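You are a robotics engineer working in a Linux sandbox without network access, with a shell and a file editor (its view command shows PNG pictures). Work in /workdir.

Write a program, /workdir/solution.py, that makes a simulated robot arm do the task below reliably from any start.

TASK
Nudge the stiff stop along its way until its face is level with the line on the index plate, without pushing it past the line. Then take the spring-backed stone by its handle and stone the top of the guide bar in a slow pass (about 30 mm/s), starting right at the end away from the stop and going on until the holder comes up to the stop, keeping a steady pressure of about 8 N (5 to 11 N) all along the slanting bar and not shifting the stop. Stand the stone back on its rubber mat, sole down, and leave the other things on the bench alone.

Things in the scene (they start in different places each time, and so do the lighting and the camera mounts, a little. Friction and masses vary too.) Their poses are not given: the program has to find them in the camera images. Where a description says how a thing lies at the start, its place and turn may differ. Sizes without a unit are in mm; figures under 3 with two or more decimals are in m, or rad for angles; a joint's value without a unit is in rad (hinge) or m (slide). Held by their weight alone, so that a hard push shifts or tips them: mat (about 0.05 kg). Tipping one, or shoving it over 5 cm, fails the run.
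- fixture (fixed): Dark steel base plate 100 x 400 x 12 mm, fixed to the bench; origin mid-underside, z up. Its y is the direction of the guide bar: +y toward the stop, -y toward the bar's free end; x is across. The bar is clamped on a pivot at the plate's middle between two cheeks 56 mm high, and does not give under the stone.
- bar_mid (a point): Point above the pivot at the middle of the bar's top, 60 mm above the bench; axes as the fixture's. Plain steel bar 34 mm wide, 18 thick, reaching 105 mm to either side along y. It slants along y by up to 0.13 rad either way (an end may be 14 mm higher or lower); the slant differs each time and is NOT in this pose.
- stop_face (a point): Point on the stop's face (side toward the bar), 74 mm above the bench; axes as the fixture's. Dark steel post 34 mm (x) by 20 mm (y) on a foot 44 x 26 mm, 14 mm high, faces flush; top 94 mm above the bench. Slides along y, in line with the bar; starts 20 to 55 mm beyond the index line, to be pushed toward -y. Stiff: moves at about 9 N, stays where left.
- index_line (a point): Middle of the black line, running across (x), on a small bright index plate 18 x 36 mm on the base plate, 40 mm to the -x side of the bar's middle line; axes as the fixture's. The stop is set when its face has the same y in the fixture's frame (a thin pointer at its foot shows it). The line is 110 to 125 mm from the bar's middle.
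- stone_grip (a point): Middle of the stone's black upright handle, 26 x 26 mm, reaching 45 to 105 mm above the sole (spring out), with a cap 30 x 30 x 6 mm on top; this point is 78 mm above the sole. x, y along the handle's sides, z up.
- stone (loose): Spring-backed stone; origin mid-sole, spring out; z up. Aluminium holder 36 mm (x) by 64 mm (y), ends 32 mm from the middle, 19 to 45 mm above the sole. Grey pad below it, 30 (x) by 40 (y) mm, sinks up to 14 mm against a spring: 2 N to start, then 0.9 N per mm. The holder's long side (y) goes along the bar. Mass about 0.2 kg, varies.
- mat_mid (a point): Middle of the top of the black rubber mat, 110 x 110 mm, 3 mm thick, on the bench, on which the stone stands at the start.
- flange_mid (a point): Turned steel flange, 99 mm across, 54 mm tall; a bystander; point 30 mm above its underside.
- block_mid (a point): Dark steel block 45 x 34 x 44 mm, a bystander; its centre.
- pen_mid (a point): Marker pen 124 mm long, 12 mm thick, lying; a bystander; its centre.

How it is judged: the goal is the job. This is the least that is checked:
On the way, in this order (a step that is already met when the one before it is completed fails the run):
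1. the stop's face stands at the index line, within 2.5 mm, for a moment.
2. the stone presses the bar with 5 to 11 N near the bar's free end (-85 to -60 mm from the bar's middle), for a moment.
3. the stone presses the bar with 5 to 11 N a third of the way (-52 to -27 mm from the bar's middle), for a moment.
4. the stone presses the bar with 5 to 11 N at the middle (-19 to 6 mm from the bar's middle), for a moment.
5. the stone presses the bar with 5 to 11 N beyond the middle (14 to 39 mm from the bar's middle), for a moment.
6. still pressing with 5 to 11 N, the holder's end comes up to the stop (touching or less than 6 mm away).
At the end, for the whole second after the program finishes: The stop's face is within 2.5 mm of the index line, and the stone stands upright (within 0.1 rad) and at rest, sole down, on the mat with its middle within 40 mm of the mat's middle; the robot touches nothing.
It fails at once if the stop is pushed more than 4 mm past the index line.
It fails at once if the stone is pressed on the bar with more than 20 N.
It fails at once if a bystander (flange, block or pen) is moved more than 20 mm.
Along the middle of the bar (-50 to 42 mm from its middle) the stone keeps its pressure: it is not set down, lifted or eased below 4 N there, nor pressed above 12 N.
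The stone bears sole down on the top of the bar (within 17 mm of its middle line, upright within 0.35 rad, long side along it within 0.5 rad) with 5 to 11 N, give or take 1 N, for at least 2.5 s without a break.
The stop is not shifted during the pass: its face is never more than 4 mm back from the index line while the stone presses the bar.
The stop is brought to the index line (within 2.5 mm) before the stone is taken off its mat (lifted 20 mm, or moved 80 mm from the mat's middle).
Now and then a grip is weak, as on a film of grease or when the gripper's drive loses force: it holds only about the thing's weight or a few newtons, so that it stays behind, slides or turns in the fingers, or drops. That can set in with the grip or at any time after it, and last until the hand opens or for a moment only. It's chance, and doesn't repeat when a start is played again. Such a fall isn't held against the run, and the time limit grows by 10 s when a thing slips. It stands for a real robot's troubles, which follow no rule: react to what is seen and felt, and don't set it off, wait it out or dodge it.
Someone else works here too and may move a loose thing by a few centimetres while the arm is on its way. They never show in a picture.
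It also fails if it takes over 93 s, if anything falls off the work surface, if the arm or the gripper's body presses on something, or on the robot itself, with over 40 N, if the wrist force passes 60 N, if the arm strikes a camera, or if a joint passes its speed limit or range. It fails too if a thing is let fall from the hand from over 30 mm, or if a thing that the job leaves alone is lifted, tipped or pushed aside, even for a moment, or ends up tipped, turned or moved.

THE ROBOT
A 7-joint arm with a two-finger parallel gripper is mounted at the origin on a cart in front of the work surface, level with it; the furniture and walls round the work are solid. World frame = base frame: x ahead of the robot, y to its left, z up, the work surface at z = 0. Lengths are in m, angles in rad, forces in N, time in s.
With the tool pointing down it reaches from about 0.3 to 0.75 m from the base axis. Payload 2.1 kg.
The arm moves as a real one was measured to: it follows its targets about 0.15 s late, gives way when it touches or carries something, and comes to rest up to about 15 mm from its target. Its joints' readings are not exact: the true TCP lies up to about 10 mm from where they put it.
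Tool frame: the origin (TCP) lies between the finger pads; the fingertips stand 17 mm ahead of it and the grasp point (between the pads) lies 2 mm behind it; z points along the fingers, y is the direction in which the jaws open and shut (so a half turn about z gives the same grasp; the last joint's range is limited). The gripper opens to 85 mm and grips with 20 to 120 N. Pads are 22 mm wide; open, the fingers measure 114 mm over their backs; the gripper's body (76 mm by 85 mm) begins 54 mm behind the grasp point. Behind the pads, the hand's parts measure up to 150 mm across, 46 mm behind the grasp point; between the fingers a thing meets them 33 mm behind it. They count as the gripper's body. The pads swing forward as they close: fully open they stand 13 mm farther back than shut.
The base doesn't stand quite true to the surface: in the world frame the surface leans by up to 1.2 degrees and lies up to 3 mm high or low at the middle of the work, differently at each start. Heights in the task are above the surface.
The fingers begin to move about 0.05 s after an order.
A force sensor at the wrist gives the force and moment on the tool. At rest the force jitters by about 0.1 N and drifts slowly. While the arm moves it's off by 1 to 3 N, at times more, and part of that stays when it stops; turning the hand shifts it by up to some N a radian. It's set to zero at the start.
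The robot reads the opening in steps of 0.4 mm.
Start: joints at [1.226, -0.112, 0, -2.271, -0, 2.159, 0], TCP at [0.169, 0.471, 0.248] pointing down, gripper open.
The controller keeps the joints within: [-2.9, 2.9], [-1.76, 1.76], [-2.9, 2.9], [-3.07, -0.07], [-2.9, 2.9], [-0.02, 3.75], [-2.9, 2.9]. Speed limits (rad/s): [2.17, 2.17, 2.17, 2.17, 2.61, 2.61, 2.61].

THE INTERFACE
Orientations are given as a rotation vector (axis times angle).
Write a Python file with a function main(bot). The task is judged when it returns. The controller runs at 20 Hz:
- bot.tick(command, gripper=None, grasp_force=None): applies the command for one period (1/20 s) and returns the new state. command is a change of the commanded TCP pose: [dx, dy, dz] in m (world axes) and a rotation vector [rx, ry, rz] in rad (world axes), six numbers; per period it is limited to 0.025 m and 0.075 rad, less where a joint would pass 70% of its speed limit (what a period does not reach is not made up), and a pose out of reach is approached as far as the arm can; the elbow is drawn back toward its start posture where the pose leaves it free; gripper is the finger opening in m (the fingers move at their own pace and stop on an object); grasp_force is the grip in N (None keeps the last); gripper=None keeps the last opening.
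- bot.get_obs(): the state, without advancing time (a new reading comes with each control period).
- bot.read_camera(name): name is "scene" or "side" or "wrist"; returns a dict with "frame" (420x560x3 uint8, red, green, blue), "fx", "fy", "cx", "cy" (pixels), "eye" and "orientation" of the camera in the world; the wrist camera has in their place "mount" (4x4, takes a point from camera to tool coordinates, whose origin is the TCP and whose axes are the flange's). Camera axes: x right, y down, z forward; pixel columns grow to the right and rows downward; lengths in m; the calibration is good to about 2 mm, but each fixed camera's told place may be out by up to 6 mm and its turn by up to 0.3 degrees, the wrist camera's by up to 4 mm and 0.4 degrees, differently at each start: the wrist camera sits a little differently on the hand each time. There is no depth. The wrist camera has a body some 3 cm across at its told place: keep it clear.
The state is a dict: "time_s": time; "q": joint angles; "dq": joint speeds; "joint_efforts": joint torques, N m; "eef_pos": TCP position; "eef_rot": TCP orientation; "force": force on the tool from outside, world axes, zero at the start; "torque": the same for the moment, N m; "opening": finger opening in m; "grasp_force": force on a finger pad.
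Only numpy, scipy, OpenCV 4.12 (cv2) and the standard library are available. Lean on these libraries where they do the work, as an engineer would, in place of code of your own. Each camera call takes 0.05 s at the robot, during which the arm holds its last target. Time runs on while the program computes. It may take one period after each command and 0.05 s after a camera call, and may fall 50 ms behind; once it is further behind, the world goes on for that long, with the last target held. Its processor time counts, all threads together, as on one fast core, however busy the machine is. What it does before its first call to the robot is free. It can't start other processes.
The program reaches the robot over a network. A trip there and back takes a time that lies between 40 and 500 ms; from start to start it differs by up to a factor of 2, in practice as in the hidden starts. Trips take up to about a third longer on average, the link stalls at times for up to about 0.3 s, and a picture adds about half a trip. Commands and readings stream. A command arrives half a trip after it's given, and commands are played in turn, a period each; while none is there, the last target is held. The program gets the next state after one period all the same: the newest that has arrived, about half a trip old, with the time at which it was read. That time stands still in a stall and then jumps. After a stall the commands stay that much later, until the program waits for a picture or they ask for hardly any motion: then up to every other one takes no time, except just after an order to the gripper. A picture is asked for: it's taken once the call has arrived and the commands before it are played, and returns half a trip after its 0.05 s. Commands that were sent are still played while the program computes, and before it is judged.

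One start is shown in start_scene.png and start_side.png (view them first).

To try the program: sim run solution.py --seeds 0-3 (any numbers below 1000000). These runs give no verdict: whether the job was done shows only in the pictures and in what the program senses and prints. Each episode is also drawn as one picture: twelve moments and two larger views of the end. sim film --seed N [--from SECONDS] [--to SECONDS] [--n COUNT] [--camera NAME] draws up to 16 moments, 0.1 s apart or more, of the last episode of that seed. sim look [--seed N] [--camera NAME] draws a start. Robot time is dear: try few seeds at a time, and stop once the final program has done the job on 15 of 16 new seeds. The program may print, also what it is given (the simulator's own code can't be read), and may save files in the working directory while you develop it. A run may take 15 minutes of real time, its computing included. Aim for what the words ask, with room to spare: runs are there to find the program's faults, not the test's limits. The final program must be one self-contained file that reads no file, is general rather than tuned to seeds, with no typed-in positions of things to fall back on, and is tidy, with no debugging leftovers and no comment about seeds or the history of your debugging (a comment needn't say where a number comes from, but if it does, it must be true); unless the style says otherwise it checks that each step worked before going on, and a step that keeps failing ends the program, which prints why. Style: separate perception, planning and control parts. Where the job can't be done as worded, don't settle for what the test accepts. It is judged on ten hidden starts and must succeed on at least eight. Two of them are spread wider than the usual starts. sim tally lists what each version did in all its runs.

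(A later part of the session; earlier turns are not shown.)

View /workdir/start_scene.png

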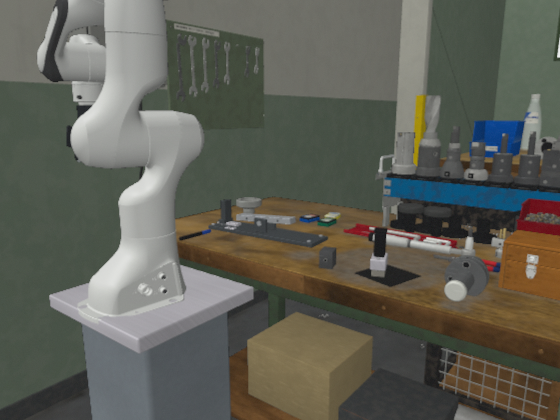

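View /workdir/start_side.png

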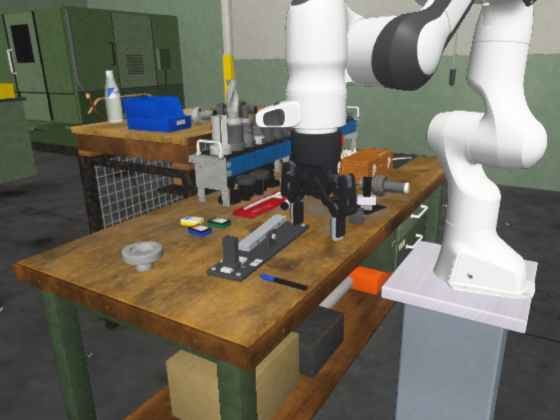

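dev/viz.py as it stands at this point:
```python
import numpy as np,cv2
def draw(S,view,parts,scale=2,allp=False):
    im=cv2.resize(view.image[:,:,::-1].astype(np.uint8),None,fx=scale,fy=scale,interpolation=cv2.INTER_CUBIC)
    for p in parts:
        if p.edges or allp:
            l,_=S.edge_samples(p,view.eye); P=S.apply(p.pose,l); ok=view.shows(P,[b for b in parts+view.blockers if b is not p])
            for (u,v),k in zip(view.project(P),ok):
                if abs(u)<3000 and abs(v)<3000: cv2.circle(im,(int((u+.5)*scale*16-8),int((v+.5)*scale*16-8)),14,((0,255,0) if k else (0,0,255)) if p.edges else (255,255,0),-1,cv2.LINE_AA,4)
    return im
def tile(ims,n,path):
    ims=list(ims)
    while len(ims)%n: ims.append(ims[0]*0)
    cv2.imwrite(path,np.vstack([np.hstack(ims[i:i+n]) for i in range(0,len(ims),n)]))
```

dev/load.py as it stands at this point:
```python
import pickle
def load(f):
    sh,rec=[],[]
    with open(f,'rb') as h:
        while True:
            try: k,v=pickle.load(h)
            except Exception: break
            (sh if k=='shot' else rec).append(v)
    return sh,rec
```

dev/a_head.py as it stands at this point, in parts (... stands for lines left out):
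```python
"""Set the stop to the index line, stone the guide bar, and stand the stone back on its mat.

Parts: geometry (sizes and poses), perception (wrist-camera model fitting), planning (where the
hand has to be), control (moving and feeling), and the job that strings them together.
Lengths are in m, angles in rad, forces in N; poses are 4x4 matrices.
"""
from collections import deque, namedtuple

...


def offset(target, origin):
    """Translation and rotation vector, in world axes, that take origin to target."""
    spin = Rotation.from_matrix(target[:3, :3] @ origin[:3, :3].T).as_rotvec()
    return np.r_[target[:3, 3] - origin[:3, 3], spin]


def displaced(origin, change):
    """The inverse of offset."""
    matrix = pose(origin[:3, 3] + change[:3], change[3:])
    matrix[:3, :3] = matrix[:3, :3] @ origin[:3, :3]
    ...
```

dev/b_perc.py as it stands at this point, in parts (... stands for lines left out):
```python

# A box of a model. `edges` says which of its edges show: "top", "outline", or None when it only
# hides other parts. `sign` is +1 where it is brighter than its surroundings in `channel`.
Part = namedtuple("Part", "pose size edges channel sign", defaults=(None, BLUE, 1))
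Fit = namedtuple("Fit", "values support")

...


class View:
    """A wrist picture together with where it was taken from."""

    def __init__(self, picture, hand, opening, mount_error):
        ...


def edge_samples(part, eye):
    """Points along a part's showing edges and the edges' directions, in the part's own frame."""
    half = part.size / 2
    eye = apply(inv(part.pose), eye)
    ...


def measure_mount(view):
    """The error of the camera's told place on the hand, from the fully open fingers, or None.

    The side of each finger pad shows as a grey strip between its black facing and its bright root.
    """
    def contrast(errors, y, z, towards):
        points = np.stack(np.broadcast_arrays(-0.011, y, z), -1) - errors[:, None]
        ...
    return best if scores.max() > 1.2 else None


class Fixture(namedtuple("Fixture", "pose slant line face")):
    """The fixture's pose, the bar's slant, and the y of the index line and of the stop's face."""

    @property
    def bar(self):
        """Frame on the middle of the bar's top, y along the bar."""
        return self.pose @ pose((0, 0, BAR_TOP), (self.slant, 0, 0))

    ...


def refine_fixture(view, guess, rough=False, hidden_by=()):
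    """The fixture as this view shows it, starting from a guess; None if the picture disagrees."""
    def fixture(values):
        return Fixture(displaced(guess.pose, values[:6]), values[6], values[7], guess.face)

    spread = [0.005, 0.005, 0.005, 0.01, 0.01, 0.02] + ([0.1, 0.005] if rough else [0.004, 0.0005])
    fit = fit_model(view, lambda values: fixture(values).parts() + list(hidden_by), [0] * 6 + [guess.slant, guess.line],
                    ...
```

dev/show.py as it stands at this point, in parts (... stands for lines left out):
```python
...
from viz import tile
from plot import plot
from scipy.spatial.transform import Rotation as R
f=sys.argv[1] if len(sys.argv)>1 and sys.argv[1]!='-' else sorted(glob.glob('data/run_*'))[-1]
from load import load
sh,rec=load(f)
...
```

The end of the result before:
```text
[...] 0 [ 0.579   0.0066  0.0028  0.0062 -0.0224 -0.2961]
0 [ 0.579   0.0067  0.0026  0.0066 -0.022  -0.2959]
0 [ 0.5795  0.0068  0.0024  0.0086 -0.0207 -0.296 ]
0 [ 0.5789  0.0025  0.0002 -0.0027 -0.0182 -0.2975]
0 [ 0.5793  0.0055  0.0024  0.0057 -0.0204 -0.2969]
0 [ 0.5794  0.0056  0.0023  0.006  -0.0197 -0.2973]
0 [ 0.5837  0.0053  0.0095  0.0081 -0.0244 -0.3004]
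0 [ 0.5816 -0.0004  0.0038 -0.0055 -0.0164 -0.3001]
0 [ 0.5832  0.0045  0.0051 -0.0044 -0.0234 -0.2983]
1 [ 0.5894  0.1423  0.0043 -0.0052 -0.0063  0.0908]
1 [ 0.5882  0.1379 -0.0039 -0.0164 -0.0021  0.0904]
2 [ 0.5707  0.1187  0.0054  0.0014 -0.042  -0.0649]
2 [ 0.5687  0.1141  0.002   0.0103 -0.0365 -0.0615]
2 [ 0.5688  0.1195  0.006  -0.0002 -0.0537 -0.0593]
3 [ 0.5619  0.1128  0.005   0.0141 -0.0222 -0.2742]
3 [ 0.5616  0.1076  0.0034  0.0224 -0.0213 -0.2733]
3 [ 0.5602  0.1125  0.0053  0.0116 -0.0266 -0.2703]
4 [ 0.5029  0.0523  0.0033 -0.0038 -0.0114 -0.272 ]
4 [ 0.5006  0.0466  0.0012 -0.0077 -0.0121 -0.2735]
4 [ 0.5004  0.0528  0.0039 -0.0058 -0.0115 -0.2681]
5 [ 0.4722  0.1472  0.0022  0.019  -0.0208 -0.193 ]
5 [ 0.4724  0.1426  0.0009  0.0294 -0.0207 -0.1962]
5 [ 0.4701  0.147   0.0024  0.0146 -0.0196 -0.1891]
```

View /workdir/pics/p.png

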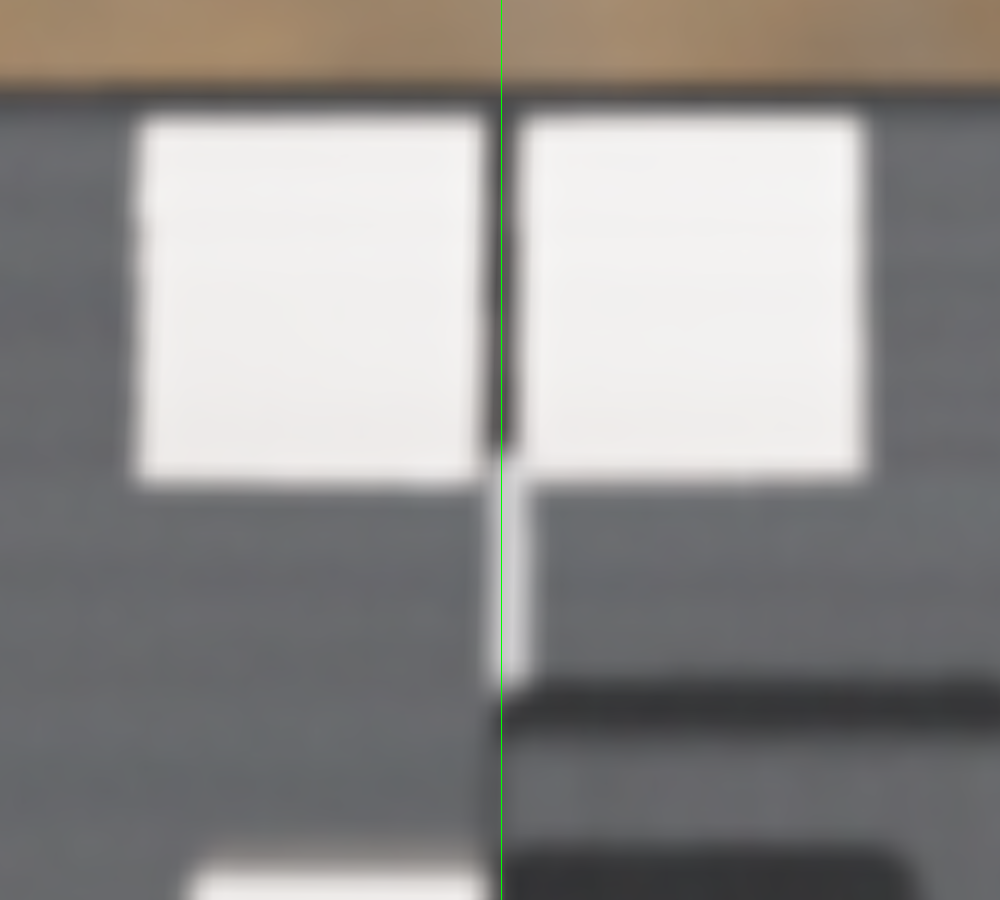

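```bash
cd /workdir; cat > solution.py <<'E'
"""Set the stop to the index line, stone the guide bar, and stand the stone back on its mat.

Parts: geometry (sizes and poses), perception (fitting box models to wrist pictures), planning
(where the hand has to be), control (moving and feeling), and the job that strings them together.
Lengths are in m, angles in rad, forces in N; poses are 4x4 matrices.
"""
from collections import deque, namedtuple
from itertools import product

import cv2
import numpy as np
from numpy.linalg import inv, norm
from scipy.ndimage import gaussian_filter1d, map_coordinates
from scipy.optimize import least_squares
from scipy.spatial.transform import Rotation

cv2.setNumThreads(1)


class Failure(Exception):
    """A step cannot be done; the message says why."""


class Setback(Exception):
    """A try went wrong in a way that another try may mend."""


# ======================================================================================
# Geometry
# ======================================================================================

PLATE_TOP = 0.012
BAR_TOP, BAR_HALF, BAR_PIVOT = 0.060, 0.105, 0.045
INDEX_X, INDEX_TOP, POINTER_TOP = -0.040, 0.0143, 0.016
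POST_TOP, POST_THICK = 0.094, 0.020
MAT_SIDE, MAT_THICK = 0.110, 0.003
HOLDER_HALF, HOLDER_BOTTOM, HOLDER_TOP = 0.032, 0.019, 0.045
STONE_PAD_HALF, HANDLE_WIDTH, CAP_TOP = 0.020, 0.026, 0.111
FINGERTIP, FINGER_BACK = 0.017, 0.014      # shut fingers: reach along tool z and tool y
OPEN_PAD = (-0.011, 0.0441, -0.0295)       # tool frame: inner root corner of an open pad's side


def pose(position=(0, 0, 0), rotvec=(0, 0, 0)):
    matrix = np.eye(4)
    matrix[:3, :3] = cv2.Rodrigues(np.array(rotvec, float))[0]
    matrix[:3, 3] = position
    return matrix


def shift(x=0.0, y=0.0, z=0.0):
    matrix = np.eye(4)
    matrix[:3, 3] = x, y, z
    return matrix


def turn(yaw):
    return pose(rotvec=(0, 0, yaw))


def apply(matrix, points):
    return np.asarray(points) @ matrix[:3, :3].T + matrix[:3, 3]


def yaw_of(matrix):
    return np.arctan2(matrix[1, 0], matrix[0, 0])


def offset(target, origin):
    """Translation and rotation vector, in world axes, that take origin to target."""
    spin = Rotation.from_matrix(target[:3, :3] @ origin[:3, :3].T).as_rotvec()
    return np.r_[target[:3, 3] - origin[:3, 3], spin]


def displaced(origin, change):
    """The inverse of offset."""
    matrix = pose(origin[:3, 3] + change[:3], change[3:])
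    matrix[:3, :3] = matrix[:3, :3] @ origin[:3, :3]
    return matrix


def moved_to(frame, point):
    """The frame slid within its own xy plane to lie under or over a point."""
    return frame @ shift(*apply(inv(frame), point)[:2])


# ======================================================================================
# Perception
# ======================================================================================

RED, BLUE = 0, 2  # the wooden bench is bright in red and dark in blue

# A box of a model. `edges` says which of its edges show: "top", "outline", or None when it only
# hides other parts. `sign` is +1 where it is brighter than its surroundings in `channel`.
Part = namedtuple("Part", "pose size edges channel sign", defaults=(None, BLUE, 1))


def box(frame, size, top, *look, x=0.0, y=0.0):
    return Part(frame @ shift(x, y, top - size[2] / 2), np.array(size), *look)


def hand_parts(hand, opening):
    """Rough boxes round the gripper's body, fingers and links."""
    parts = [box(hand, (0.040, 0.150, 0.030), -0.044), box(hand, (0.078, 0.090, 0.060), -0.062)]
    for side in (-1, 1):
        parts += [box(hand, (0.025, 0.011, 0.050), 0.019, y=side * (opening / 2 + 0.004)),
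                  box(hand, (0.027, 0.014, 0.040), 0.006, y=side * (opening / 2 + 0.008)),
                  box(hand, (0.032, 0.030, 0.030), -0.018, y=side * (opening / 2 + 0.014))]
    return parts


def stone_parts(frame):
    """The holder's top inside its bevel, the handle's foot on it, the handle and the cap."""
    return [box(frame, (0.0350, 0.0630, HOLDER_TOP - HOLDER_BOTTOM), HOLDER_TOP, "top"),
            box(frame, (HANDLE_WIDTH, HANDLE_WIDTH, 0.0), HOLDER_TOP, "top", BLUE, -1),
            box(frame, (HANDLE_WIDTH, HANDLE_WIDTH, 0.060), 0.105),
            box(frame, (0.032, 0.032, 0.007), CAP_TOP)]


def stone_shadow(frame):
    """A box round the stone's holder and pad, for what they hide."""
    return [box(frame, (0.040, 0.070, HOLDER_TOP), HOLDER_TOP), box(frame, (0.034, 0.034, 0.066), CAP_TOP)]


class Fixture(namedtuple("Fixture", "pose slant line face")):
    """The fixture's pose, the bar's slant, and the y of the index line and of the stop's face."""

    @property
    def bar(self):
        """Frame on the middle of the bar's top, y along the bar."""
        return self.pose @ pose((0, 0, BAR_PIVOT), (self.slant, 0, 0)) @ shift(z=BAR_TOP - BAR_PIVOT)

    def parts(self):
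        """Base plate, bar and index plate, sized as their bevelled edges show, and the stop."""
        return [box(self.pose, (0.100, 0.400, 0.0106), 0.0116, "outline", RED, -1),
                box(self.bar, (0.0336, 0.2098, 0.018), 0.0, "top"),
                box(self.pose, (0.0184, 0.0364, 0.001), INDEX_TOP, "top", x=INDEX_X, y=self.line),
                box(self.pose, (0.038, 0.026, POST_TOP), POST_TOP + 0.002, y=self.face + POST_THICK / 2)]


class View:
    """A wrist picture together with where it was taken from."""

    def __init__(self, picture, hand, opening, mount_error):
        self.image = cv2.GaussianBlur(picture["frame"].astype(np.float32), (0, 0), 0.7)
        self.focal = np.array([picture["fx"], picture["fy"]])
        self.centre = np.array([picture["cx"], picture["cy"]])
        self.hand = hand
        camera = hand @ shift(*mount_error) @ picture["mount"]
        self.eye, self.to_camera = camera[:3, 3], inv(camera)
        self.blockers = hand_parts(hand, opening)

    def project(self, points):
        seen = apply(self.to_camera, points)
        return seen[..., :2] / np.maximum(seen[..., 2:], 1e-3) * self.focal + self.centre

    def sample(self, pixels, channel):
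        return map_coordinates(self.image[..., channel], [pixels[..., 1], pixels[..., 0]],
                               order=1, mode="nearest")

    def brightness(self, frame, x, y, z, channel):
        """The picture's values at points of a frame; the coordinates are broadcast together."""
        points = np.stack(np.broadcast_arrays(x, y, z), -1)
        return self.sample(self.project(apply(frame, points)), channel)

    def shows(self, points, blockers=()):
        """Which of the points are inside the picture and behind neither the hand nor a blocker."""
        pixels = self.project(points)
        clear = np.all((pixels > 3) & (pixels < np.array(self.image.shape[1::-1]) - 4), axis=-1)
        for part in [*self.blockers, *blockers]:
            to_part = inv(part.pose)
            eye = apply(to_part, self.eye)
            rays = apply(to_part, points) - eye + 1e-12
            low, high = (-part.size / 2 - eye) / rays, (part.size / 2 - eye) / rays
            enter, leave = np.minimum(low, high).max(-1), np.maximum(low, high).min(-1)
            clear &= ~((enter < leave) & (enter < 0.99) & (leave > 0))
        return clear

    def plan_view(self, frame, height, reach, cell, channel, blockers=()):
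        """The picture laid out on a plane of a frame, NaN where unseen, and the cells' x and y."""
        x, y = np.meshgrid(np.arange(-reach[0], reach[0], cell), np.arange(-reach[1], reach[1], cell))
        plan = self.brightness(frame, x, y, height, channel)
        cells = np.dstack([x, y, np.full_like(x, height)])
        seen = self.shows(apply(frame, cells[::3, ::3]), blockers)
        plan[~np.kron(seen, np.ones((3, 3), bool))[:x.shape[0], :x.shape[1]]] = np.nan
        return plan, cells


def best_rectangle(plan, cells, levels, size, hole, rim, yaws):
    """The pose in the plan, and score up to 1, of the rectangle that stands out best from its rim.

    `levels` are the brightness from which a cell counts as outside and as inside. A rectangle
    `hole` in the middle is ignored, and so are unseen cells.
    """
    inside_share = np.clip((plan - levels[0]) / (levels[1] - levels[0]), 0, 1)
    votes = np.nan_to_num(2 * inside_share - 1).astype(np.float32)
    cell = cells[0, 1, 0] - cells[0, 0, 0]
    radius = int((np.hypot(*size) / 2 + rim) / cell) + 1
    x, y = np.meshgrid(*[np.arange(-radius, radius + 1) * cell] * 2)
    candidates = []
    for yaw in yaws:
        u, v = np.abs(x * np.cos(yaw) + y * np.sin(yaw)), np.abs(y * np.cos(yaw) - x * np.sin(yaw))
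        inside = (u < size[0] / 2) & (v < size[1] / 2)
        around = (u < size[0] / 2 + rim) & (v < size[1] / 2 + rim) & ~inside
        inside &= (u >= hole[0] / 2) | (v >= hole[1] / 2)
        kernel = (inside / inside.sum() - around / around.sum()).astype(np.float32) / 2
        _, score, _, (column, row) = cv2.minMaxLoc(cv2.filter2D(votes, -1, kernel, borderType=cv2.BORDER_CONSTANT))
        candidates.append((pose((*cells[row, column, :2], 0), (0, 0, yaw)), score))
    return max(candidates, key=lambda candidate: candidate[1])


def edge_samples(part, eye):
    """Points along a part's showing edges and the edges' directions, in the part's own frame."""
    half, eye = part.size / 2, apply(inv(part.pose), eye)
    points, directions = [np.empty((0, 3))], [np.empty((0, 3))]
    for (along, a, b), side_a, side_b in product(((0, 1, 2), (1, 0, 2), (2, 0, 1)), (-1, 1), (-1, 1)):
        if part.edges == "top":
            wanted = b == 2 and side_b == 1
        else:
            wanted = (side_a * eye[a] > half[a]) != (side_b * eye[b] > half[b])
        if wanted and half[along] > 0.006:
            count = int(min(part.size[along] / 0.002, 40))
            run = np.zeros((count, 3))
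            run[:, along] = np.linspace(-1, 1, count) * (half[along] - 0.004)
            run[:, a], run[:, b] = side_a * half[a], side_b * half[b]
            points.append(run)
            directions.append(np.tile(np.eye(3)[along], (count, 1)))
    return np.vstack(points), np.vstack(directions)


def match_edges(view, part, blockers, reach):
    """Looks across a part's visible edges, `reach` pixels either way, for edges in the picture.

    Returns the matched points of the part, their pixels and normals, and how many were visible.
    """
    local, directions = edge_samples(part, view.eye)
    clear = view.shows(apply(part.pose, local), blockers)
    local, directions = local[clear], directions[clear]
    pixels = view.project(apply(part.pose, local))
    tangent = view.project(apply(part.pose, local + 1e-3 * directions)) - pixels
    normal = tangent[:, ::-1] * (1, -1) / norm(tangent, axis=1, keepdims=True)
    middle = view.project(apply(part.pose, (0, 0, part.size[2] / 2 if part.edges == "top" else 0)))
    normal *= np.sign(np.sum(normal * (pixels - middle), axis=1, keepdims=True))
    steps = np.arange(-reach - 1, reach + 1.01, 0.5)
    profile = view.sample(pixels[:, None] + steps[:, None] * normal[:, None], part.channel)
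    contrast = part.sign * (profile[:, :-2] - profile[:, 2:])
    best = np.argmax(contrast[:, 1:-1], axis=1) + 1
    before, peak, after = (contrast[np.arange(len(best)), best + k] for k in (-1, 0, 1))
    found = (peak > 5) & (peak >= before) & (peak >= after)
    across = steps[best + 1] + 0.25 * (before - after) / np.minimum(before - 2 * peak + after, -1e-6)
    edge = pixels + across[:, None] * normal
    return local[found], edge[found], normal[found], len(local)


def fit_model(view, model, spread, reaches, hidden_by=()):
    """Finds the values, zero give or take `spread`, that lay the edges of `model(values)` on the picture's.

    Returns them and the support: for each part with edges, the share that the picture confirms.
    """
    spread = np.array(spread, float)
    scaled = np.zeros(len(spread))
    for reach in reaches:
        parts = model(scaled * spread)
        matches = {i: match_edges(view, part, [*parts[:i], *parts[i + 1:], *hidden_by], reach)
                   for i, part in enumerate(parts) if part.edges}

        def misses(trial):
            moved = model(trial * spread)
            return [np.sum((view.project(apply(moved[i].pose, local)) - edge) * normal, axis=1)
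                    for i, (local, edge, normal, _) in matches.items()]

        scaled = least_squares(lambda trial: np.concatenate([*misses(trial), trial]), scaled,
                               loss="cauchy", f_scale=reach / 4, max_nfev=6).x
    support = [np.sum(np.abs(miss) < 1.2) / max(match[3], 10)
               for miss, match in zip(misses(scaled), matches.values())]
    return scaled * spread, np.array(support)


def measure_mount(view):
    """The error of the camera's told place on the hand, from the fully open fingers, or None.

    The side of each finger pad shows as a grey strip between its black facing and its bright root.
    """
    x, y, z = OPEN_PAD

    def contrast(errors, ys, zs, towards):
        points = np.stack(np.broadcast_arrays(x, ys, zs), -1) - errors[:, None]
        bright, dark = (view.brightness(view.hand, *(points + sign * np.array(towards)).T, RED)
                        for sign in (1, -1))
        return np.mean(np.tanh((bright - dark) / 60), axis=0)

    best = np.zeros(3)
    for step in (0.0009, 0.0002):
        errors = best + step * np.array(list(product(range(-9, 10), repeat=3)))
        scores = sum(contrast(errors, side * y, z + np.linspace(0.002, 0.016, 6), (0, side * 4e-4, 0))
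                     + contrast(errors, side * (y + np.linspace(0.0006, 0.003, 4)), z, (0, 0, -8e-4))
                     for side in (-1, 1))
        best = errors[np.argmax(scores)]
    return best if scores.max() > 1.8 else None


def find_index_plate(view, frame):
    """The y of the index plate's middle in a supposed fixture frame, and its contrast."""
    step = 0.0005
    ys = np.arange(0.070, 0.165, step)
    profile = view.brightness(frame, INDEX_X + np.linspace(-0.005, 0.005, 7)[:, None], ys, INDEX_TOP, BLUE)
    flank = np.full(16, -1 / 32)
    kernel = np.r_[flank, np.full(72, 1 / 72), flank]
    contrast = np.convolve(profile.mean(0), kernel, "valid")
    return ys[np.argmax(contrast)] + step * (len(kernel) - 1) / 2, contrast.max()


def read_pointer(view, fixture):
    """The y of the stop's face, from its bright pointer, or None where that does not show."""
    step, flank = 0.0001, 28
    ys = np.arange(fixture.line - 0.010, fixture.line + 0.066, step)
    strip = view.brightness(fixture.pose, np.linspace(-0.029, -0.0245, 9)[:, None], ys, POINTER_TOP, BLUE)
    profile = gaussian_filter1d(strip.mean(0), 5)
    ridge = profile[flank:-flank] - np.maximum(profile[:-2 * flank], profile[2 * flank:])
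    if ridge.max() < 15:
        return None
    peak = flank + np.argmax(ridge)
    near = slice(peak - flank, peak + flank)
    return np.average(ys[near], weights=np.maximum(profile[near] - profile[peak] + ridge.max() / 2, 0))


def refine_fixture(view, guess, whole=False, hidden_by=()):
    """The fixture as this view shows it, starting from a guess; None if the picture disagrees.

    The slant and the line's place are measured only in a view of the `whole` fixture.
    """
    def fixture(values):
        return Fixture(displaced(guess.pose, values[:6]), guess.slant + values[6],
                       guess.line + values[7], guess.face)

    spread = [0.005, 0.005, 0.005, 0.01, 0.01, 0.02] + ([0.1, 0.005] if whole else [0.0, 0.0])
    for reaches in ((10, 6, 3, 2), (22, 14, 8, 4, 2)):
        values, (plate, bar, index) = fit_model(view, lambda v: fixture(v).parts(), spread, reaches, hidden_by)
        if plate > 0.6 and bar > 0.6 and (index > 0.6 or not whole):
            return fixture(values)
    return None


def ground_under(view):
    return shift(view.eye[0] + 0.04, view.eye[1])


def find_fixture(view):
    """The fixture anywhere in a view from high up, or None."""
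    ground = ground_under(view)
    plan, cells = view.plan_view(ground, PLATE_TOP, (0.24, 0.42), 0.004, RED)
    for darkness in (0.78, 0.66, 0.90):
        levels = np.nanmedian(plan) * (darkness + np.array([0.08, -0.08]))
        place, score = best_rectangle(plan, cells, levels, (0.100, 0.400), (0.050, 0.340), 0.016,
                                      np.radians(np.arange(-90, 90, 3)))
        frame = max((ground @ place, ground @ place @ turn(np.pi)), key=lambda f: find_index_plate(view, f)[1])
        line = np.clip(find_index_plate(view, frame)[0], 0.110, 0.125)
        fixture = refine_fixture(view, Fixture(frame, 0.0, line, line + 0.038), whole=True) if score > 0.3 else None
        if fixture:
            return fixture
    return None


def slid(frame, values):
    """A frame shifted along its axes and turned about its z."""
    return frame @ pose(values[:3], (0, 0, values[3]))


def find_mat(view, guess, reach, hidden_by=()):
    """The pose of the mat's top within `reach` of a guess in about its plane, or None."""
    plan, cells = view.plan_view(guess, 0.0, reach, 0.003, RED, hidden_by)
    levels = np.nanpercentile(plan, 70) * np.array([0.62, 0.48])
    place, score = best_rectangle(plan, cells, levels, (MAT_SIDE, MAT_SIDE), (0.070, 0.070), 0.015,
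                                  np.radians(np.arange(-45, 45, 6)))
    if score < 0.4:
        return None
    values, support = fit_model(
        view, lambda v: [box(slid(guess @ place, v), (MAT_SIDE, MAT_SIDE, MAT_THICK), 0.0, "outline", RED, -1)],
        (0.005, 0.005, 0.005, 0.1), (10, 5, 2), hidden_by)
    return slid(guess @ place, values) if support[0] > 0.55 else None


def refine_stone(view, guess, height_spread):
    """The standing stone's pose close to a guess, or None."""
    values, support = fit_model(view, lambda v: stone_parts(slid(guess, v)),
                                (0.005, 0.005, height_spread, 0.1), (9, 5, 3, 2))
    return slid(guess, values) if support[0] > 0.6 and support[1] > 0.3 else None


def find_stone(view, ground, reach, height_spread=0.003):
    """The pose of the stone standing on the xy plane of `ground`, near its origin, or None."""
    plan, cells = view.plan_view(ground, HOLDER_TOP, (reach, reach), 0.0015, BLUE)
    if np.isnan(plan).all():
        return None
    for brightness in (0.80, 0.62):
        levels = np.nanpercentile(plan, 99.5) * (brightness + np.array([-0.08, 0.08]))
        place, score = best_rectangle(plan, cells, levels, (0.036, 0.064), (0.040, 0.030), 0.008,
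                                      np.radians(np.arange(-90, 90, 6)))
        stone = refine_stone(view, ground @ place, height_spread) if score > 0.4 else None
        if stone is not None:
            return stone
    return None


def find_held_stone(view, guess):
    """The held stone's pose in the tool frame, allowing for a slip since the guess; or None."""
    pivot = shift(z=GRIP_HEIGHT)

    def held(start, values):
        return start @ pivot @ pose(values[:3], values[3:]) @ inv(pivot)

    best, best_support = None, 0.55
    for tilt, drop in product((0.0, 0.12, -0.12, 0.25, -0.25), (0.0, 0.008)):
        start = held(guess, (0, 0, -drop, 0, tilt, 0))
        values, support = fit_model(view, lambda v: stone_parts(view.hand @ held(start, v)),
                                    (0.001, 0.001, 0.006, 0.005, 0.03, 0.02), (8, 4, 2))
        if support.min() > best_support:
            best, best_support = held(start, values), support.min()
        if best_support > 0.75:
            break
    return best


def gap_to_stop(fixture, stone):
    """How far the nearer edge of the holder's end is from the stop's face."""
    edges = [(0, HOLDER_HALF, HOLDER_BOTTOM), (0, HOLDER_HALF, HOLDER_TOP)]
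    return fixture.face - apply(inv(fixture.pose) @ stone, edges)[:, 1].max()


# ======================================================================================
# Planning
# ======================================================================================

DOWN = pose(rotvec=(np.pi, 0, 0))
GRIP_HEIGHT = 0.080    # TCP over the sole: the cap lies between the pads' roots and the finger links
GRIP_FORCE = 30.0
PRESSURE, PASS_SPEED = 8.0, 0.030
PASS_START = -BAR_HALF + STONE_PAD_HALF + 0.002
PUSH_HEIGHT = POST_TOP - 0.013 + FINGERTIP
LEFT_VIEWPOINTS = [(0.55, 0.08, 0.38), (0.60, 0.22, 0.36), (0.60, -0.10, 0.36), (0.46, 0.08, 0.40)]
RIGHT_VIEWPOINTS = [(0.53, -0.22, 0.33), (0.45, -0.32, 0.36), (0.60, -0.12, 0.36), (0.52, 0.15, 0.38)]


def hand_over(frame, x=0.0, y=0.0, z=0.0):
    """The hand pointing down a frame's z with its jaws along y; the camera is on the -x side."""
    return frame @ shift(x, y, z) @ DOWN


def behind_stop(fixture, face, height=PUSH_HEIGHT):
    """Where the shut fingers touch the back of the stop when its face is at the given y."""
    return hand_over(fixture.pose, 0, face + POST_THICK + FINGER_BACK, height)


def nudge_length(gap):
    """Short of what is left, so that the stop creeps up to the line from one side."""
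    return float(np.clip(0.7 * gap, 0.0007, 0.012))


def facing(frame, yaw):
    """The frame or its half turn, whichever lies nearer to a yaw."""
    return max((frame, frame @ turn(np.pi)), key=lambda f: np.cos(yaw_of(f) - yaw))


def with_yaw(frame, yaw):
    return frame @ turn(yaw - yaw_of(frame))


def plan_pass(at_start, at_stop):
    """The sole's starting frame, y along its track, and the length of the pass.

    The joint readings err differently from place to place, so each end of the track is taken from
    the fixture as it was seen with the hand at that end.
    """
    start = at_start.bar @ shift(y=PASS_START)
    end = at_stop.bar @ shift(y=gap_to_stop(at_stop, at_stop.bar) / np.cos(at_stop.slant))
    track = end[:3, 3] - start[:3, 3]
    return start, track / norm(track), norm(track)


# ======================================================================================
# Control
# ======================================================================================

PERIOD = 0.05
OPEN = 0.085
TRIM_LIMIT = np.array([0.025] * 3 + [0.08] * 3)
FORCE_LIMIT = 28.0


class Arm:
    """Drives the hand to a goal pose. The command is the goal plus a trim for friction and load."""

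    def __init__(self, bot):
        self.bot = bot
        self.state = bot.get_obs()
        self.fresh = True
        self.command = self.goal = self.hand
        self.trim = np.zeros(6)
        self.jaw_order = (None, None)
        self.forces = deque([np.array(self.state["force"])], maxlen=6)
        self.zero = np.zeros(3)
        self.mount_error = np.zeros(3)

    @property
    def hand(self):
        return pose(self.state["eef_pos"], self.state["eef_rot"])

    @property
    def time(self):
        return self.state["time_s"]

    def force(self, samples=3):
        return np.mean(list(self.forces)[-samples:], axis=0) - self.zero

    def tare(self):
        self.zero = self.zero + self.force(4)

    def step(self, goal=None):
        """One control period. `fresh` tells whether it brought a new reading."""
        if goal is not None:
            self.goal = goal
        change = offset(displaced(self.goal, self.trim), self.command)
        change[:3] /= max(1, norm(change[:3]) / 0.024)
        change[3:] /= max(1, norm(change[3:]) / 0.065)
        before = self.time
        self.state = self.bot.tick(change, *self.jaw_order)
        self.jaw_order = (None, None)
        self.command = displaced(self.command, change)
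        self.fresh = self.time > before
        if self.fresh:
            self.forces.append(np.array(self.state["force"]))

    def correct(self, gain, free=()):
        """Works the pose error into the trim, except along the `free` directions; returns the error."""
        error = offset(self.goal, self.hand)
        for direction in free:
            error[:3] -= direction * (direction @ error[:3])
        if self.fresh:
            self.trim = np.clip(self.trim + gain * PERIOD * error, -TRIM_LIMIT, TRIM_LIMIT)
        return error

    def wait(self, seconds):
        for _ in range(round(seconds / PERIOD)):
            self.step()

    def travel(self, goal, speed=0.28):
        """A smooth move through free space, during which the trim fades."""
        start, path, trim = self.goal, offset(goal, self.goal), self.trim
        length = norm(path[:3])
        count = int(max(length / speed, norm(path[3:]) / 0.8, 2.0 * np.sqrt(length), 0.2) / PERIOD)
        for u in np.arange(1, count + 1) / count:
            share = u * u * (3 - 2 * u)
            self.trim = (1 - share) * trim
            self.step(displaced(start, share * path))
            if norm(self.force()) > FORCE_LIMIT:
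                self.step(self.hand)
                raise Failure("the hand ran into something")

    def slide(self, vector, speed, until=None, gain=2.0):
        """A straight move at a steady speed, held on its line. True if `until` cut it short."""
        length = norm(vector)
        count = int(length / speed / PERIOD) + 1
        for _ in range(count):
            self.step(shift(*vector / count) @ self.goal)
            self.correct(gain, [vector / length])
            if until and self.fresh and until():
                return True
        return False

    def settle(self, tolerance, goal=None, patience=1.5):
        """Trims the command until the hand is at the goal."""
        self.step(goal)
        self.wait(0.2)
        for _ in range(round(patience / PERIOD)):
            error = self.correct(3.0)
            self.step()
            if norm(error[:3]) < tolerance and norm(error[3:]) < 0.015 + 3 * tolerance:
                break

    def rest(self):
        """Waits until the hand is still; the elbow may go on drifting."""
        recent = deque(maxlen=3)
        self.wait(0.1)
        for _ in range(30):
            self.step()
            if self.fresh:
                recent.append(self.hand)
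                motion = offset(recent[-1], recent[0])
                if len(recent) == 3 and norm(motion[:3]) < 0.0004 and norm(motion[3:]) < 0.002:
                    return

    def order_jaws(self, opening, force=None):
        self.jaw_order = (opening, force)

    def work_jaws(self, opening, force=None):
        """Orders the jaws and waits until they stop."""
        self.order_jaws(opening, force)
        self.wait(0.25)
        recent = deque(maxlen=4)
        for _ in range(40):
            self.step()
            if self.fresh:
                recent.append(self.state["opening"])
            if len(recent) == 4 and np.ptp(recent) < 0.0005:
                return

    def look(self, rest=True):
        if rest:
            self.rest()
        picture = self.bot.read_camera("wrist")
        self.state = self.bot.get_obs()
        return View(picture, self.hand, self.state["opening"], self.mount_error)

    def grips_handle(self):
        return abs(self.state["opening"] - HANDLE_WIDTH) < 0.002 and self.state["grasp_force"] > GRIP_FORCE / 2


class Stroke:
    """Slides the held stone along a track, moving it along the normal to keep the pressure."""

    GAIN = 0.003       # m/s for each newton of error
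    MAX_RATE = 0.015

    def __init__(self, arm, normal, track):
        self.arm, self.normal, self.track = arm, normal, track
        self.across_normal = track - normal * (normal @ track)
        self.across_normal /= norm(self.across_normal)
        self.pressures, self.drags = [], []

    def pressure(self, samples=3):
        return self.arm.force(samples) @ self.normal

    def drag(self, samples=3):
        return -self.arm.force(samples) @ self.across_normal

    def step(self, speed):
        arm = self.arm
        rate = np.clip(self.GAIN * (self.pressure(1) - PRESSURE), -self.MAX_RATE, self.MAX_RATE) * arm.fresh
        arm.step(shift(*PERIOD * (speed * self.track + rate * self.normal)) @ arm.goal)
        arm.correct(1.2, [self.normal, self.across_normal])
        if self.pressure() > 14:
            raise Setback("the pressure ran too high")
        if abs(arm.state["opening"] - HANDLE_WIDTH) > 0.006:
            raise Setback("the stone is working out of the fingers")

    def bear_down(self, height):
        """Lowers the stone onto the bar, about `height` below, and builds up the pressure."""
        if not self.arm.slide(-self.normal * (height + 0.025), 0.018, lambda: self.pressure(2) > 3.0):
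            raise Setback("the stone did not meet the bar")
        for _ in range(80):
            self.step(0.0)
            if abs(self.pressure(4) - PRESSURE) < 0.7:
                return
        raise Setback("the pressure did not build up")

    def at_stop(self):
        """Whether the holder is felt to touch the stop, by a drag well above the pass's own."""
        return len(self.drags) > 40 and self.drag() > np.median(self.drags) + 2.5

    def advance(self, distance, speed, margin=0.015):
        """Strokes on by a distance; within its last `margin`, touching the stop ends the move."""
        count = int(distance / speed / PERIOD) + 1
        for done in range(1, count + 1):
            self.step(distance / count / PERIOD)
            self.pressures.append(self.pressure())
            self.drags.append(self.drag())
            if len(self.pressures) > 10 and max(self.pressures[-10:]) < 3:
                raise Setback("the pressure was lost")
            if distance * (1 - done / count) < margin and self.at_stop():
                return

    def hold(self, seconds):
        for _ in range(round(seconds / PERIOD)):
            self.step(0.0)


# ======================================================================================
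# The job
# ======================================================================================

TRIES = 4
LAST_REGRIP = 60.0     # s; any later there is no time to take the stone back and grip it afresh
UP = np.array([0.0, 0.0, 1.0])


class Job:
    def __init__(self, bot):
        self.arm = Arm(bot)
        self.fixture = None    # as last seen
        self.at_stop = None    # the fixture as seen with the hand at the stop
        self.mat = None
        self.stone = None      # where the stone last stood, or was last in the hand
        self.held = None       # the stone's pose in the tool frame while it is held

    def say(self, message):
        print(f"{self.arm.time:5.1f} s  {message}")

    def retry(self, what, step):
        for _ in range(TRIES):
            try:
                return step()
            except Setback as setback:
                self.say(f"setback: {setback}")
                reason = setback
        raise Failure(f"could not {what}: {reason}")

    def run(self):
        self.retry("calibrate the wrist camera", self.calibrate)
        self.locate_fixture()
        self.set_stop()
        self.locate_mat()
        self.retry("stone the bar", self.stone_bar)
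        self.retry("stand the stone on its mat", self.put_away)
        self.say("done")

    # ----- finding things -----

    def calibrate(self):
        error = measure_mount(self.arm.look())
        if error is None:
            self.arm.travel(shift(z=0.03) @ turn(-0.15) @ self.arm.goal)
            raise Setback("the finger pads do not show")
        self.arm.mount_error = error

    def search(self, what, viewpoints, find):
        for viewpoint in viewpoints:
            self.arm.travel(hand_over(np.eye(4), *viewpoint))
            view = self.arm.look()
            found = find(view)
            if found is not None:
                return found, view
        raise Failure(f"{what} is not to be seen")

    def see_fixture(self, view, whole=False, pointer=True):
        """Updates the fixture's pose and, with `pointer`, the stop's place."""
        hidden_by = () if self.held is None else stone_shadow(view.hand @ self.held)
        fixture = refine_fixture(view, self.fixture, whole, hidden_by)
        if fixture is None:
            raise Setback("the picture does not match the fixture")
        face = read_pointer(view, fixture) if pointer else fixture.face
        if face is None:
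            raise Setback("the stop's pointer does not show")
        self.fixture = fixture._replace(face=face)

    def look_at_stop(self):
        """Returns how far the stop's face stands beyond the line."""
        self.retry("see the stop", lambda: self.see_fixture(self.arm.look()))
        return self.fixture.face - self.fixture.line

    def locate_fixture(self):
        self.fixture, _ = self.search("the fixture", LEFT_VIEWPOINTS, find_fixture)
        self.arm.order_jaws(0.0, 60.0)
        places = iter([(0.0, 0.05, 0.24), (-0.02, 0.09, 0.26), (0.02, 0.07, 0.28), (0.0, 0.11, 0.30)])

        def measure():
            self.arm.travel(hand_over(self.fixture.pose, *next(places)))
            self.see_fixture(self.arm.look(), whole=True)

        self.retry("measure the fixture", measure)
        self.say(f"bar slants {self.fixture.slant:+.3f} rad, "
                 f"stop is {1e3 * (self.fixture.face - self.fixture.line):.1f} mm beyond the line")

    def locate_mat(self):
        def find(view):
            return find_mat(view, moved_to(self.fixture.pose, ground_under(view)[:3, 3]), (0.24, 0.39))

        self.mat, view = self.search("the mat", RIGHT_VIEWPOINTS, find)
        stone = find_stone(view, self.mat, 0.11)
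        self.stone = self.mat if stone is None else stone

    # ----- the stop -----

    def set_stop(self):
        arm, clearance, above = self.arm, 0.010, POST_TOP + FINGERTIP + 0.024
        arm.travel(behind_stop(self.fixture, self.fixture.face + clearance, above))
        self.look_at_stop()
        arm.settle(0.003, behind_stop(self.fixture, self.fixture.face + clearance, above))
        arm.tare()
        if arm.slide(self.fixture.pose[:3, 2] * (PUSH_HEIGHT - above), 0.05, lambda: arm.force()[2] > 6):
            arm.travel(shift(z=0.04) @ arm.hand)
            raise Failure("the fingers cannot get down behind the stop")
        arm.settle(0.003)

        # The arm gives way under the push, so the first stroke leaves the stop well short.
        ahead = -self.fixture.pose[:3, 1]
        stroke = ahead @ offset(behind_stop(self.fixture, self.fixture.line + 0.002), arm.goal)[:3]
        speed = 0.025
        for _ in range(16):
            if arm.slide(ahead * stroke, speed, lambda: norm(arm.force()) > 22, gain=0.6):
                break
            arm.wait(0.15)
            gap = self.look_at_stop()
            if gap < 0.0006:
                break
            stroke, speed = nudge_length(gap), 0.015
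        self.at_stop = self.fixture

        arm.travel(behind_stop(self.fixture, self.fixture.face + clearance))
        arm.travel(behind_stop(self.fixture, self.fixture.face + clearance, above + 0.01))
        gap = self.look_at_stop()
        self.say(f"stop is {1e3 * gap:+.1f} mm from the line")
        if abs(gap) > 0.002:
            raise Failure("the stop could not be brought to the line")
        arm.order_jaws(OPEN)

    # ----- taking and leaving the stone -----

    def see_standing_stone(self, view, reach=0.10):
        """The stone near where it was last known to be: on the mat, the bench or the fixture."""
        place = self.stone[:3, 3]
        mat = find_mat(view, self.mat, (0.13, 0.13)) if norm(place[:2] - self.mat[:2, 3]) < 0.13 else None
        if mat is not None:
            self.mat = mat
            stone = find_stone(view, moved_to(mat, place), reach, height_spread=0.0)
            if stone is not None:
                return stone
        for ground in (self.fixture.pose, self.fixture.bar, self.fixture.pose @ shift(z=PLATE_TOP)):
            stone = find_stone(view, moved_to(ground, place), reach)
            if stone is not None:
                return stone
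        return None

    def find_lost_stone(self):
        """Looks from higher up, where the stone was lost and along the way it was carried."""
        for place in (self.stone[:3, 3], self.mat[:3, 3], self.fixture.bar[:3, 3]):
            ground = moved_to(self.fixture.pose, place)
            self.arm.travel(shift(z=max(0.0, 0.22 - self.arm.goal[2, 3])) @ self.arm.goal)
            self.arm.travel(hand_over(ground, x=0.03, z=0.28))
            self.stone = ground
            stone = self.see_standing_stone(self.arm.look(), reach=0.16)
            if stone is not None:
                self.stone = stone
                return
        raise Failure("the stone is not standing anywhere in sight")

    def hover_over_stone(self, height):
        """Brings the open hand over the stone, following it if it has been moved."""
        arm = self.arm
        self.stone = facing(self.stone, (yaw_of(self.fixture.pose) + yaw_of(arm.goal)) / 2)
        for _ in range(TRIES):
            arm.travel(hand_over(self.stone, z=height))
            stone = self.see_standing_stone(arm.look())
            if stone is None:
                self.find_lost_stone()
                self.stone = facing(self.stone, yaw_of(self.fixture.pose))
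                continue
            stone = facing(stone, yaw_of(self.stone))
            change, self.stone = offset(stone, self.stone), stone
            if norm(change[:3]) < 0.015 and norm(change[3:]) < 0.12:
                return
            self.say("the stone is not where it was expected")
        raise Setback("the stone does not keep still")

    def take_stone(self):
        arm, above = self.arm, CAP_TOP + 0.032
        self.hover_over_stone(above)
        arm.settle(0.004, hand_over(self.stone, z=above))
        arm.tare()
        blocked = arm.slide(self.stone[:3, 2] * (GRIP_HEIGHT + 0.004 - above), 0.06, lambda: arm.force()[2] > 4)
        stone = None if blocked else refine_stone(arm.look(), self.stone, height_spread=0.0)
        if stone is None:
            arm.travel(hand_over(self.stone, z=above))
            raise Setback("the stone is not between the fingers")
        self.stone = stone
        arm.settle(0.001, hand_over(stone, z=GRIP_HEIGHT))
        arm.work_jaws(0.0, GRIP_FORCE)
        self.held = find_held_stone(arm.look(rest=False), inv(arm.hand) @ stone)
        if self.held is None or not arm.grips_handle():
            self.let_go()
            raise Setback("the fingers did not get a firm hold of the handle")
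        self.say(f"stone gripped {1e3 * self.held[2, 3]:.1f} mm above its sole")
        arm.travel(shift(z=0.08) @ arm.goal)
        if self.slipped(arm.look()) and arm.time < LAST_REGRIP + 10:
            self.set_down(self.stone)
            raise Setback("the stone slipped as it was lifted")

    def slipped(self, view):
        """Whether the stone has moved in the fingers or the grip is weak. A lost stone is a setback."""
        arm = self.arm
        held = find_held_stone(view, self.held) if arm.state["opening"] > HANDLE_WIDTH / 2 else None
        if held is None and not arm.grips_handle() and arm.state["opening"] < HANDLE_WIDTH / 2:
            self.stone, self.held = arm.hand @ self.held, None
            arm.work_jaws(OPEN)
            self.find_lost_stone()
            raise Setback("the stone fell from the fingers")
        if held is None:
            return True
        holder = (0, 0, HOLDER_TOP)
        moved, self.held = norm(apply(held, holder) - apply(self.held, holder)), held
        if moved > 0.0015 or not arm.grips_handle():
            self.say(f"stone moved {1e3 * moved:.1f} mm in the fingers, grip {arm.state['grasp_force']:.0f} N")
        return moved > 0.0025 or not arm.grips_handle()

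    def carrying(self, sole):
        """The hand's pose that puts the held stone's sole at a frame."""
        return sole @ inv(self.held)

    def let_go(self):
        self.arm.work_jaws(OPEN)
        self.held = None
        self.arm.travel(self.arm.hand @ shift(z=-0.075))

    def set_down(self, spot):
        """Lowers the stone until the support is felt to bear it, and lets go."""
        arm, height = self.arm, 0.018
        arm.travel(self.carrying(spot @ shift(z=height)))
        arm.settle(0.004)
        arm.rest()
        arm.tare()
        if not arm.slide(-UP * (height + 0.025), 0.018, lambda: arm.force(2)[2] > 2.2):
            arm.travel(shift(z=0.08) @ arm.goal)
            raise Failure("nothing bears the stone where it should stand")
        self.stone = arm.hand @ self.held
        self.let_go()

    def return_stone(self):
        """Carries the stone from wherever it is to the middle of the mat."""
        arm, yaw = self.arm, yaw_of(self.fixture.pose)
        arm.travel(shift(z=max(0.0, 0.19 - arm.goal[2, 3])) @ arm.goal)
        for aside, height in ((0.05, 0.21), (0.08, 0.30)):
            arm.travel(hand_over(with_yaw(self.mat, yaw), x=aside, z=height))
            view = arm.look()
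            self.slipped(view)
            mat = find_mat(view, self.mat, (0.16, 0.16), stone_shadow(view.hand @ self.held))
            if mat is not None:
                self.mat = mat
                return self.set_down(with_yaw(mat, yaw))
        raise Failure("the mat is no longer to be seen")

    def put_away(self):
        if self.held is None:
            self.take_stone()
        self.return_stone()
        stone = self.see_standing_stone(self.arm.look())
        if stone is None:
            self.find_lost_stone()
            raise Setback("the stone is not standing where it was left")
        self.stone = stone
        miss = norm(offset(stone, self.mat)[:2])
        self.say(f"stone stands {1e3 * miss:.0f} mm from the mat's middle")
        if miss > 0.028:
            raise Setback("the stone is off the mat's middle")

    # ----- stoning -----

    def stone_bar(self):
        self.retry("take the stone", self.take_stone)
        try:
            self.make_pass()
        except Setback:
            if self.held is not None:
                self.lift_off()
                self.return_stone()
            raise
        self.lift_off()

    def lift_off(self):
        arm = self.arm
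        arm.travel(shift(*0.045 * UP - 0.012 * self.fixture.pose[:3, 1]) @ arm.goal)

    def check_grip(self, view):
        if self.slipped(view) and self.arm.time < LAST_REGRIP:
            raise Setback("the grip on the stone is not sound")

    def make_pass(self):
        arm, height = self.arm, 0.016
        arm.travel(self.carrying(self.fixture.bar @ shift(y=PASS_START, z=0.045)))
        arm.travel(self.carrying(self.fixture.bar @ shift(y=PASS_START, z=height)))
        view = arm.look()
        self.check_grip(view)
        self.see_fixture(view, pointer=False)
        start, track, length = plan_pass(self.fixture, self.at_stop)
        arm.settle(0.002, self.carrying(start @ shift(z=height)))
        arm.rest()
        arm.tare()

        stroke = Stroke(arm, start[:3, 2], track)
        stroke.bear_down(height)
        self.check_grip(arm.look(rest=False))
        stroke.advance(length - 0.001, PASS_SPEED)
        for _ in range(5):
            stroke.hold(0.3)
            view = arm.look(rest=False)
            self.slipped(view)
            self.see_fixture(view)
            gap = gap_to_stop(self.fixture, view.hand @ self.held)
            if gap < 0.0008 or (gap < 0.003 and stroke.at_stop()):
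                break
            stroke.advance(gap + 0.0005, 0.015)
        low, high = min(stroke.pressures), max(stroke.pressures)
        stop_error = self.fixture.face - self.fixture.line
        self.say(f"pass made at {low:.1f} to {high:.1f} N, holder {1e3 * gap:.1f} mm from the stop, "
                 f"stop {1e3 * stop_error:+.1f} mm from the line")
        if abs(stop_error) > 0.0025:
            raise Failure("the stop was shifted during the pass")
        if (gap > 0.004 or low < 4.5 or high > 11.5) and arm.time < LAST_REGRIP:
            raise Setback("the pass was not good")


def main(bot):
    job = Job(bot)
    try:
        job.run()
    except Failure as failure:
        job.say(f"stopped: {failure}")
E
cat >> dev/z_rec.py <<'E'
_fit = fit_model
def fit_model(view, model, spread, reaches, hidden_by=()):
    r = _fit(view, model, spread, reaches, hidden_by)
    if r[1].min() < 0.75: print('      fit n=%d' % len(spread), r[1].round(2))
    return r
_mm = measure_mount
def measure_mount(v):
    r = _mm(v); print('mount', r); return r
E
cat > dev/t6.py <<'E'
import pickle,glob,time,types,sys,numpy as np,cv2
from viz import *
from load import load
sys.path.insert(0,'.'); import solution as S
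np.set_printoptions(precision=4,suppress=True,linewidth=200)
_fit=S.fit_model; last=[]
def fm(*a,**k):
    r=_fit(*a,**k); last.append(r[1].round(2)); return r
S.fit_model=fm
def p(*a): print(*a,last); last.clear()
O=lambda T: None if T is None else S.offset(T,np.eye(4))
for f in sorted(glob.glob('data/sv_*')):
    sh,_=pickle.load(open(f,'rb'))
    m=S.measure_mount(S.View(sh[0][1],np.eye(4),0,np.zeros(3))); print(m)
    V=[S.View(c,S.pose(o['eef_pos'],o['eef_rot']),o['opening'],m) for n,c,o in sh]
    fx=S.find_fixture(V[0]); p(O(fx.pose),fx.slant,fx.line,S.read_pointer(V[0],fx))
    mat=S.find_mat(V[1],S.moved_to(fx.pose,S.ground_under(V[1])[:3,3]),(.24,.39)); p(O(mat))
    p(O(S.find_stone(V[1],mat,.11,.01)))
sh,_=load(sorted(glob.glob('data/run_*'))[0])
m=S.measure_mount(S.View(sh[0][0],np.eye(4),0,np.zeros(3))); print(m)
V=[S.View(c,S.pose(o['eef_pos'],o['eef_rot']),o['opening'],m) for c,o,_ in sh]
fx=S.find_fixture(V[1]); mat=S.find_mat(V[9],S.moved_to(fx.pose,S.ground_under(V[9])[:3,3]),(.24,.39))
for k in (9,10,11,19):
    m2=S.find_mat(V[k],mat,(.13,.13)); p(k,O(m2)); mat=mat if m2 is None else m2
    p(O(S.find_stone(V[k],mat,.1,.01))); p(O(S.find_stone(V[k],mat,.1,0)))
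g=S.inv(S.DOWN)@S.shift(z=-.08)
for k in range(12,19):
    h=S.find_held_stone(V[k],g); p(k,O(h@S.DOWN),S.apply(h,(0,0,.045)))
for k in (1,9,10):
    t=time.time();h=S.find_held_stone(V[k],g); p(k,h,time.time()-t)
E
OMP_NUM_THREADS=1 python3 dev/t6.py
```

```text
[-0.0007  0.002   0.0062]
[ 0.5832  0.0034  0.0025  0.007  -0.0191 -0.3012] 0.0902330402647945 0.12425791978725723 0.1661789324786464 [array([0.99, 0.95, 1.  ])]
[ 0.469  -0.3227  0.0009  0.0039 -0.0199  0.0179] [array([1.])]
None [array([1., 0.]), array([1., 0.])]
[-0.0002 -0.002   0.0054]
[ 0.5892  0.1443 -0.0015 -0.0061 -0.0024  0.0903] -0.045847730925544755 0.11049585885846962 0.15146864833314658 [array([0.99, 0.92, 1.  ])]
[ 0.5095 -0.2501  0.0021 -0.0059 -0.0028 -0.0649] [array([0.98])]
None [array([1., 0.]), array([1., 0.])]
[0.0016 0.0007 0.0064]
[ 0.5725  0.1181 -0.0016  0.0009 -0.0397 -0.0654] -0.019894470219176404 0.11183700078789194 0.1554778705965278 [array([1.  , 0.91, 1.  ])]
[ 0.4375 -0.2044 -0.0062 -0.002  -0.0397  0.0795] [array([1.])]
[ 0.4426 -0.2223 -0.0018  0.0206 -0.0361 -1.0597] [array([1., 1.])]
[-0.0018  0.0009  0.0041]
[ 0.5602  0.1119  0.0002  0.0137 -0.0198 -0.2746] -0.013947378609798021 0.12011315066609198 0.1540204482840169 [array([1. , 0.9, 1. ])]
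[ 0.503  -0.2256 -0.004   0.0098 -0.0219  0.0975] [array([0.86])]
None [array([1.  , 0.07]), array([1.  , 0.07])]
[0.0024 0.0007 0.0019]
[ 0.5054  0.0516  0.0008 -0.0028 -0.0102 -0.2722] -0.013269212676623383 0.1184490514401519 0.15128022720330983 [array([0.97, 0.87, 1.  ])]
[ 0.4589 -0.2786  0.0052 -0.0054 -0.0091  0.251 ] [array([0.97])]
None [array([1.  , 0.27]), array([1.  , 0.27])]
[0.004  0.0014 0.0029]
[ 0.4764  0.146  -0.001   0.0183 -0.0198 -0.1925] -0.014060710801032895 0.1251514043707673 0.14783357090564803 [array([0.99, 0.87, 1.  ])]
[ 0.4753 -0.2603 -0.0049  0.0165 -0.0213 -0.0169] [array([0.96])]
None [array([1., 0.]), array([1., 0.])]
[-0.0007  0.002   0.006 ]
9 [ 0.4701 -0.3208  0.0005  0.0033 -0.0198  0.0223] [array([1.  , 0.93, 1.  ]), array([1.]), array([1.])]
None [array([1., 0.]), array([1., 0.])]
None [array([1., 0.]), array([1., 0.])]
10 [ 0.4653 -0.3195  0.0004  0.0033 -0.0198  0.0222] [array([0.89])]
None [array([0.86, 0.  ]), array([0.86, 0.  ])]
None [array([0.88, 0.  ]), array([0.88, 0.  ])]
11 [ 0.4653 -0.3182  0.0004  0.0032 -0.0198  0.0241] [array([1.])]
None [array([1., 0.]), array([0.9, 0. ])]
[ 0.4594 -0.3124  0.0003 -0.0123 -0.0184  1.5309] [array([1.  , 0.42])]
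19 [ 0.4667 -0.3206 -0.      0.0033 -0.0198  0.0215] [array([0.89])]
None [array([1., 0.]), array([1., 0.])]
None [array([1.  , 0.26]), array([1.  , 0.26])]
Traceback (most recent call last):
  File "/workdir/dev/t6.py", line 28, in <module>
    h=S.find_held_stone(V[k],g); p(k,O(h@S.DOWN),S.apply(h,(0,0,.045)))
                                       ~^~~~~~~
ValueError: matmul: Input operand 0 does not have enough dimensions (has 0, gufunc core with signature (n?,k),(k,m?)->(n?,m?) requires 1)
```

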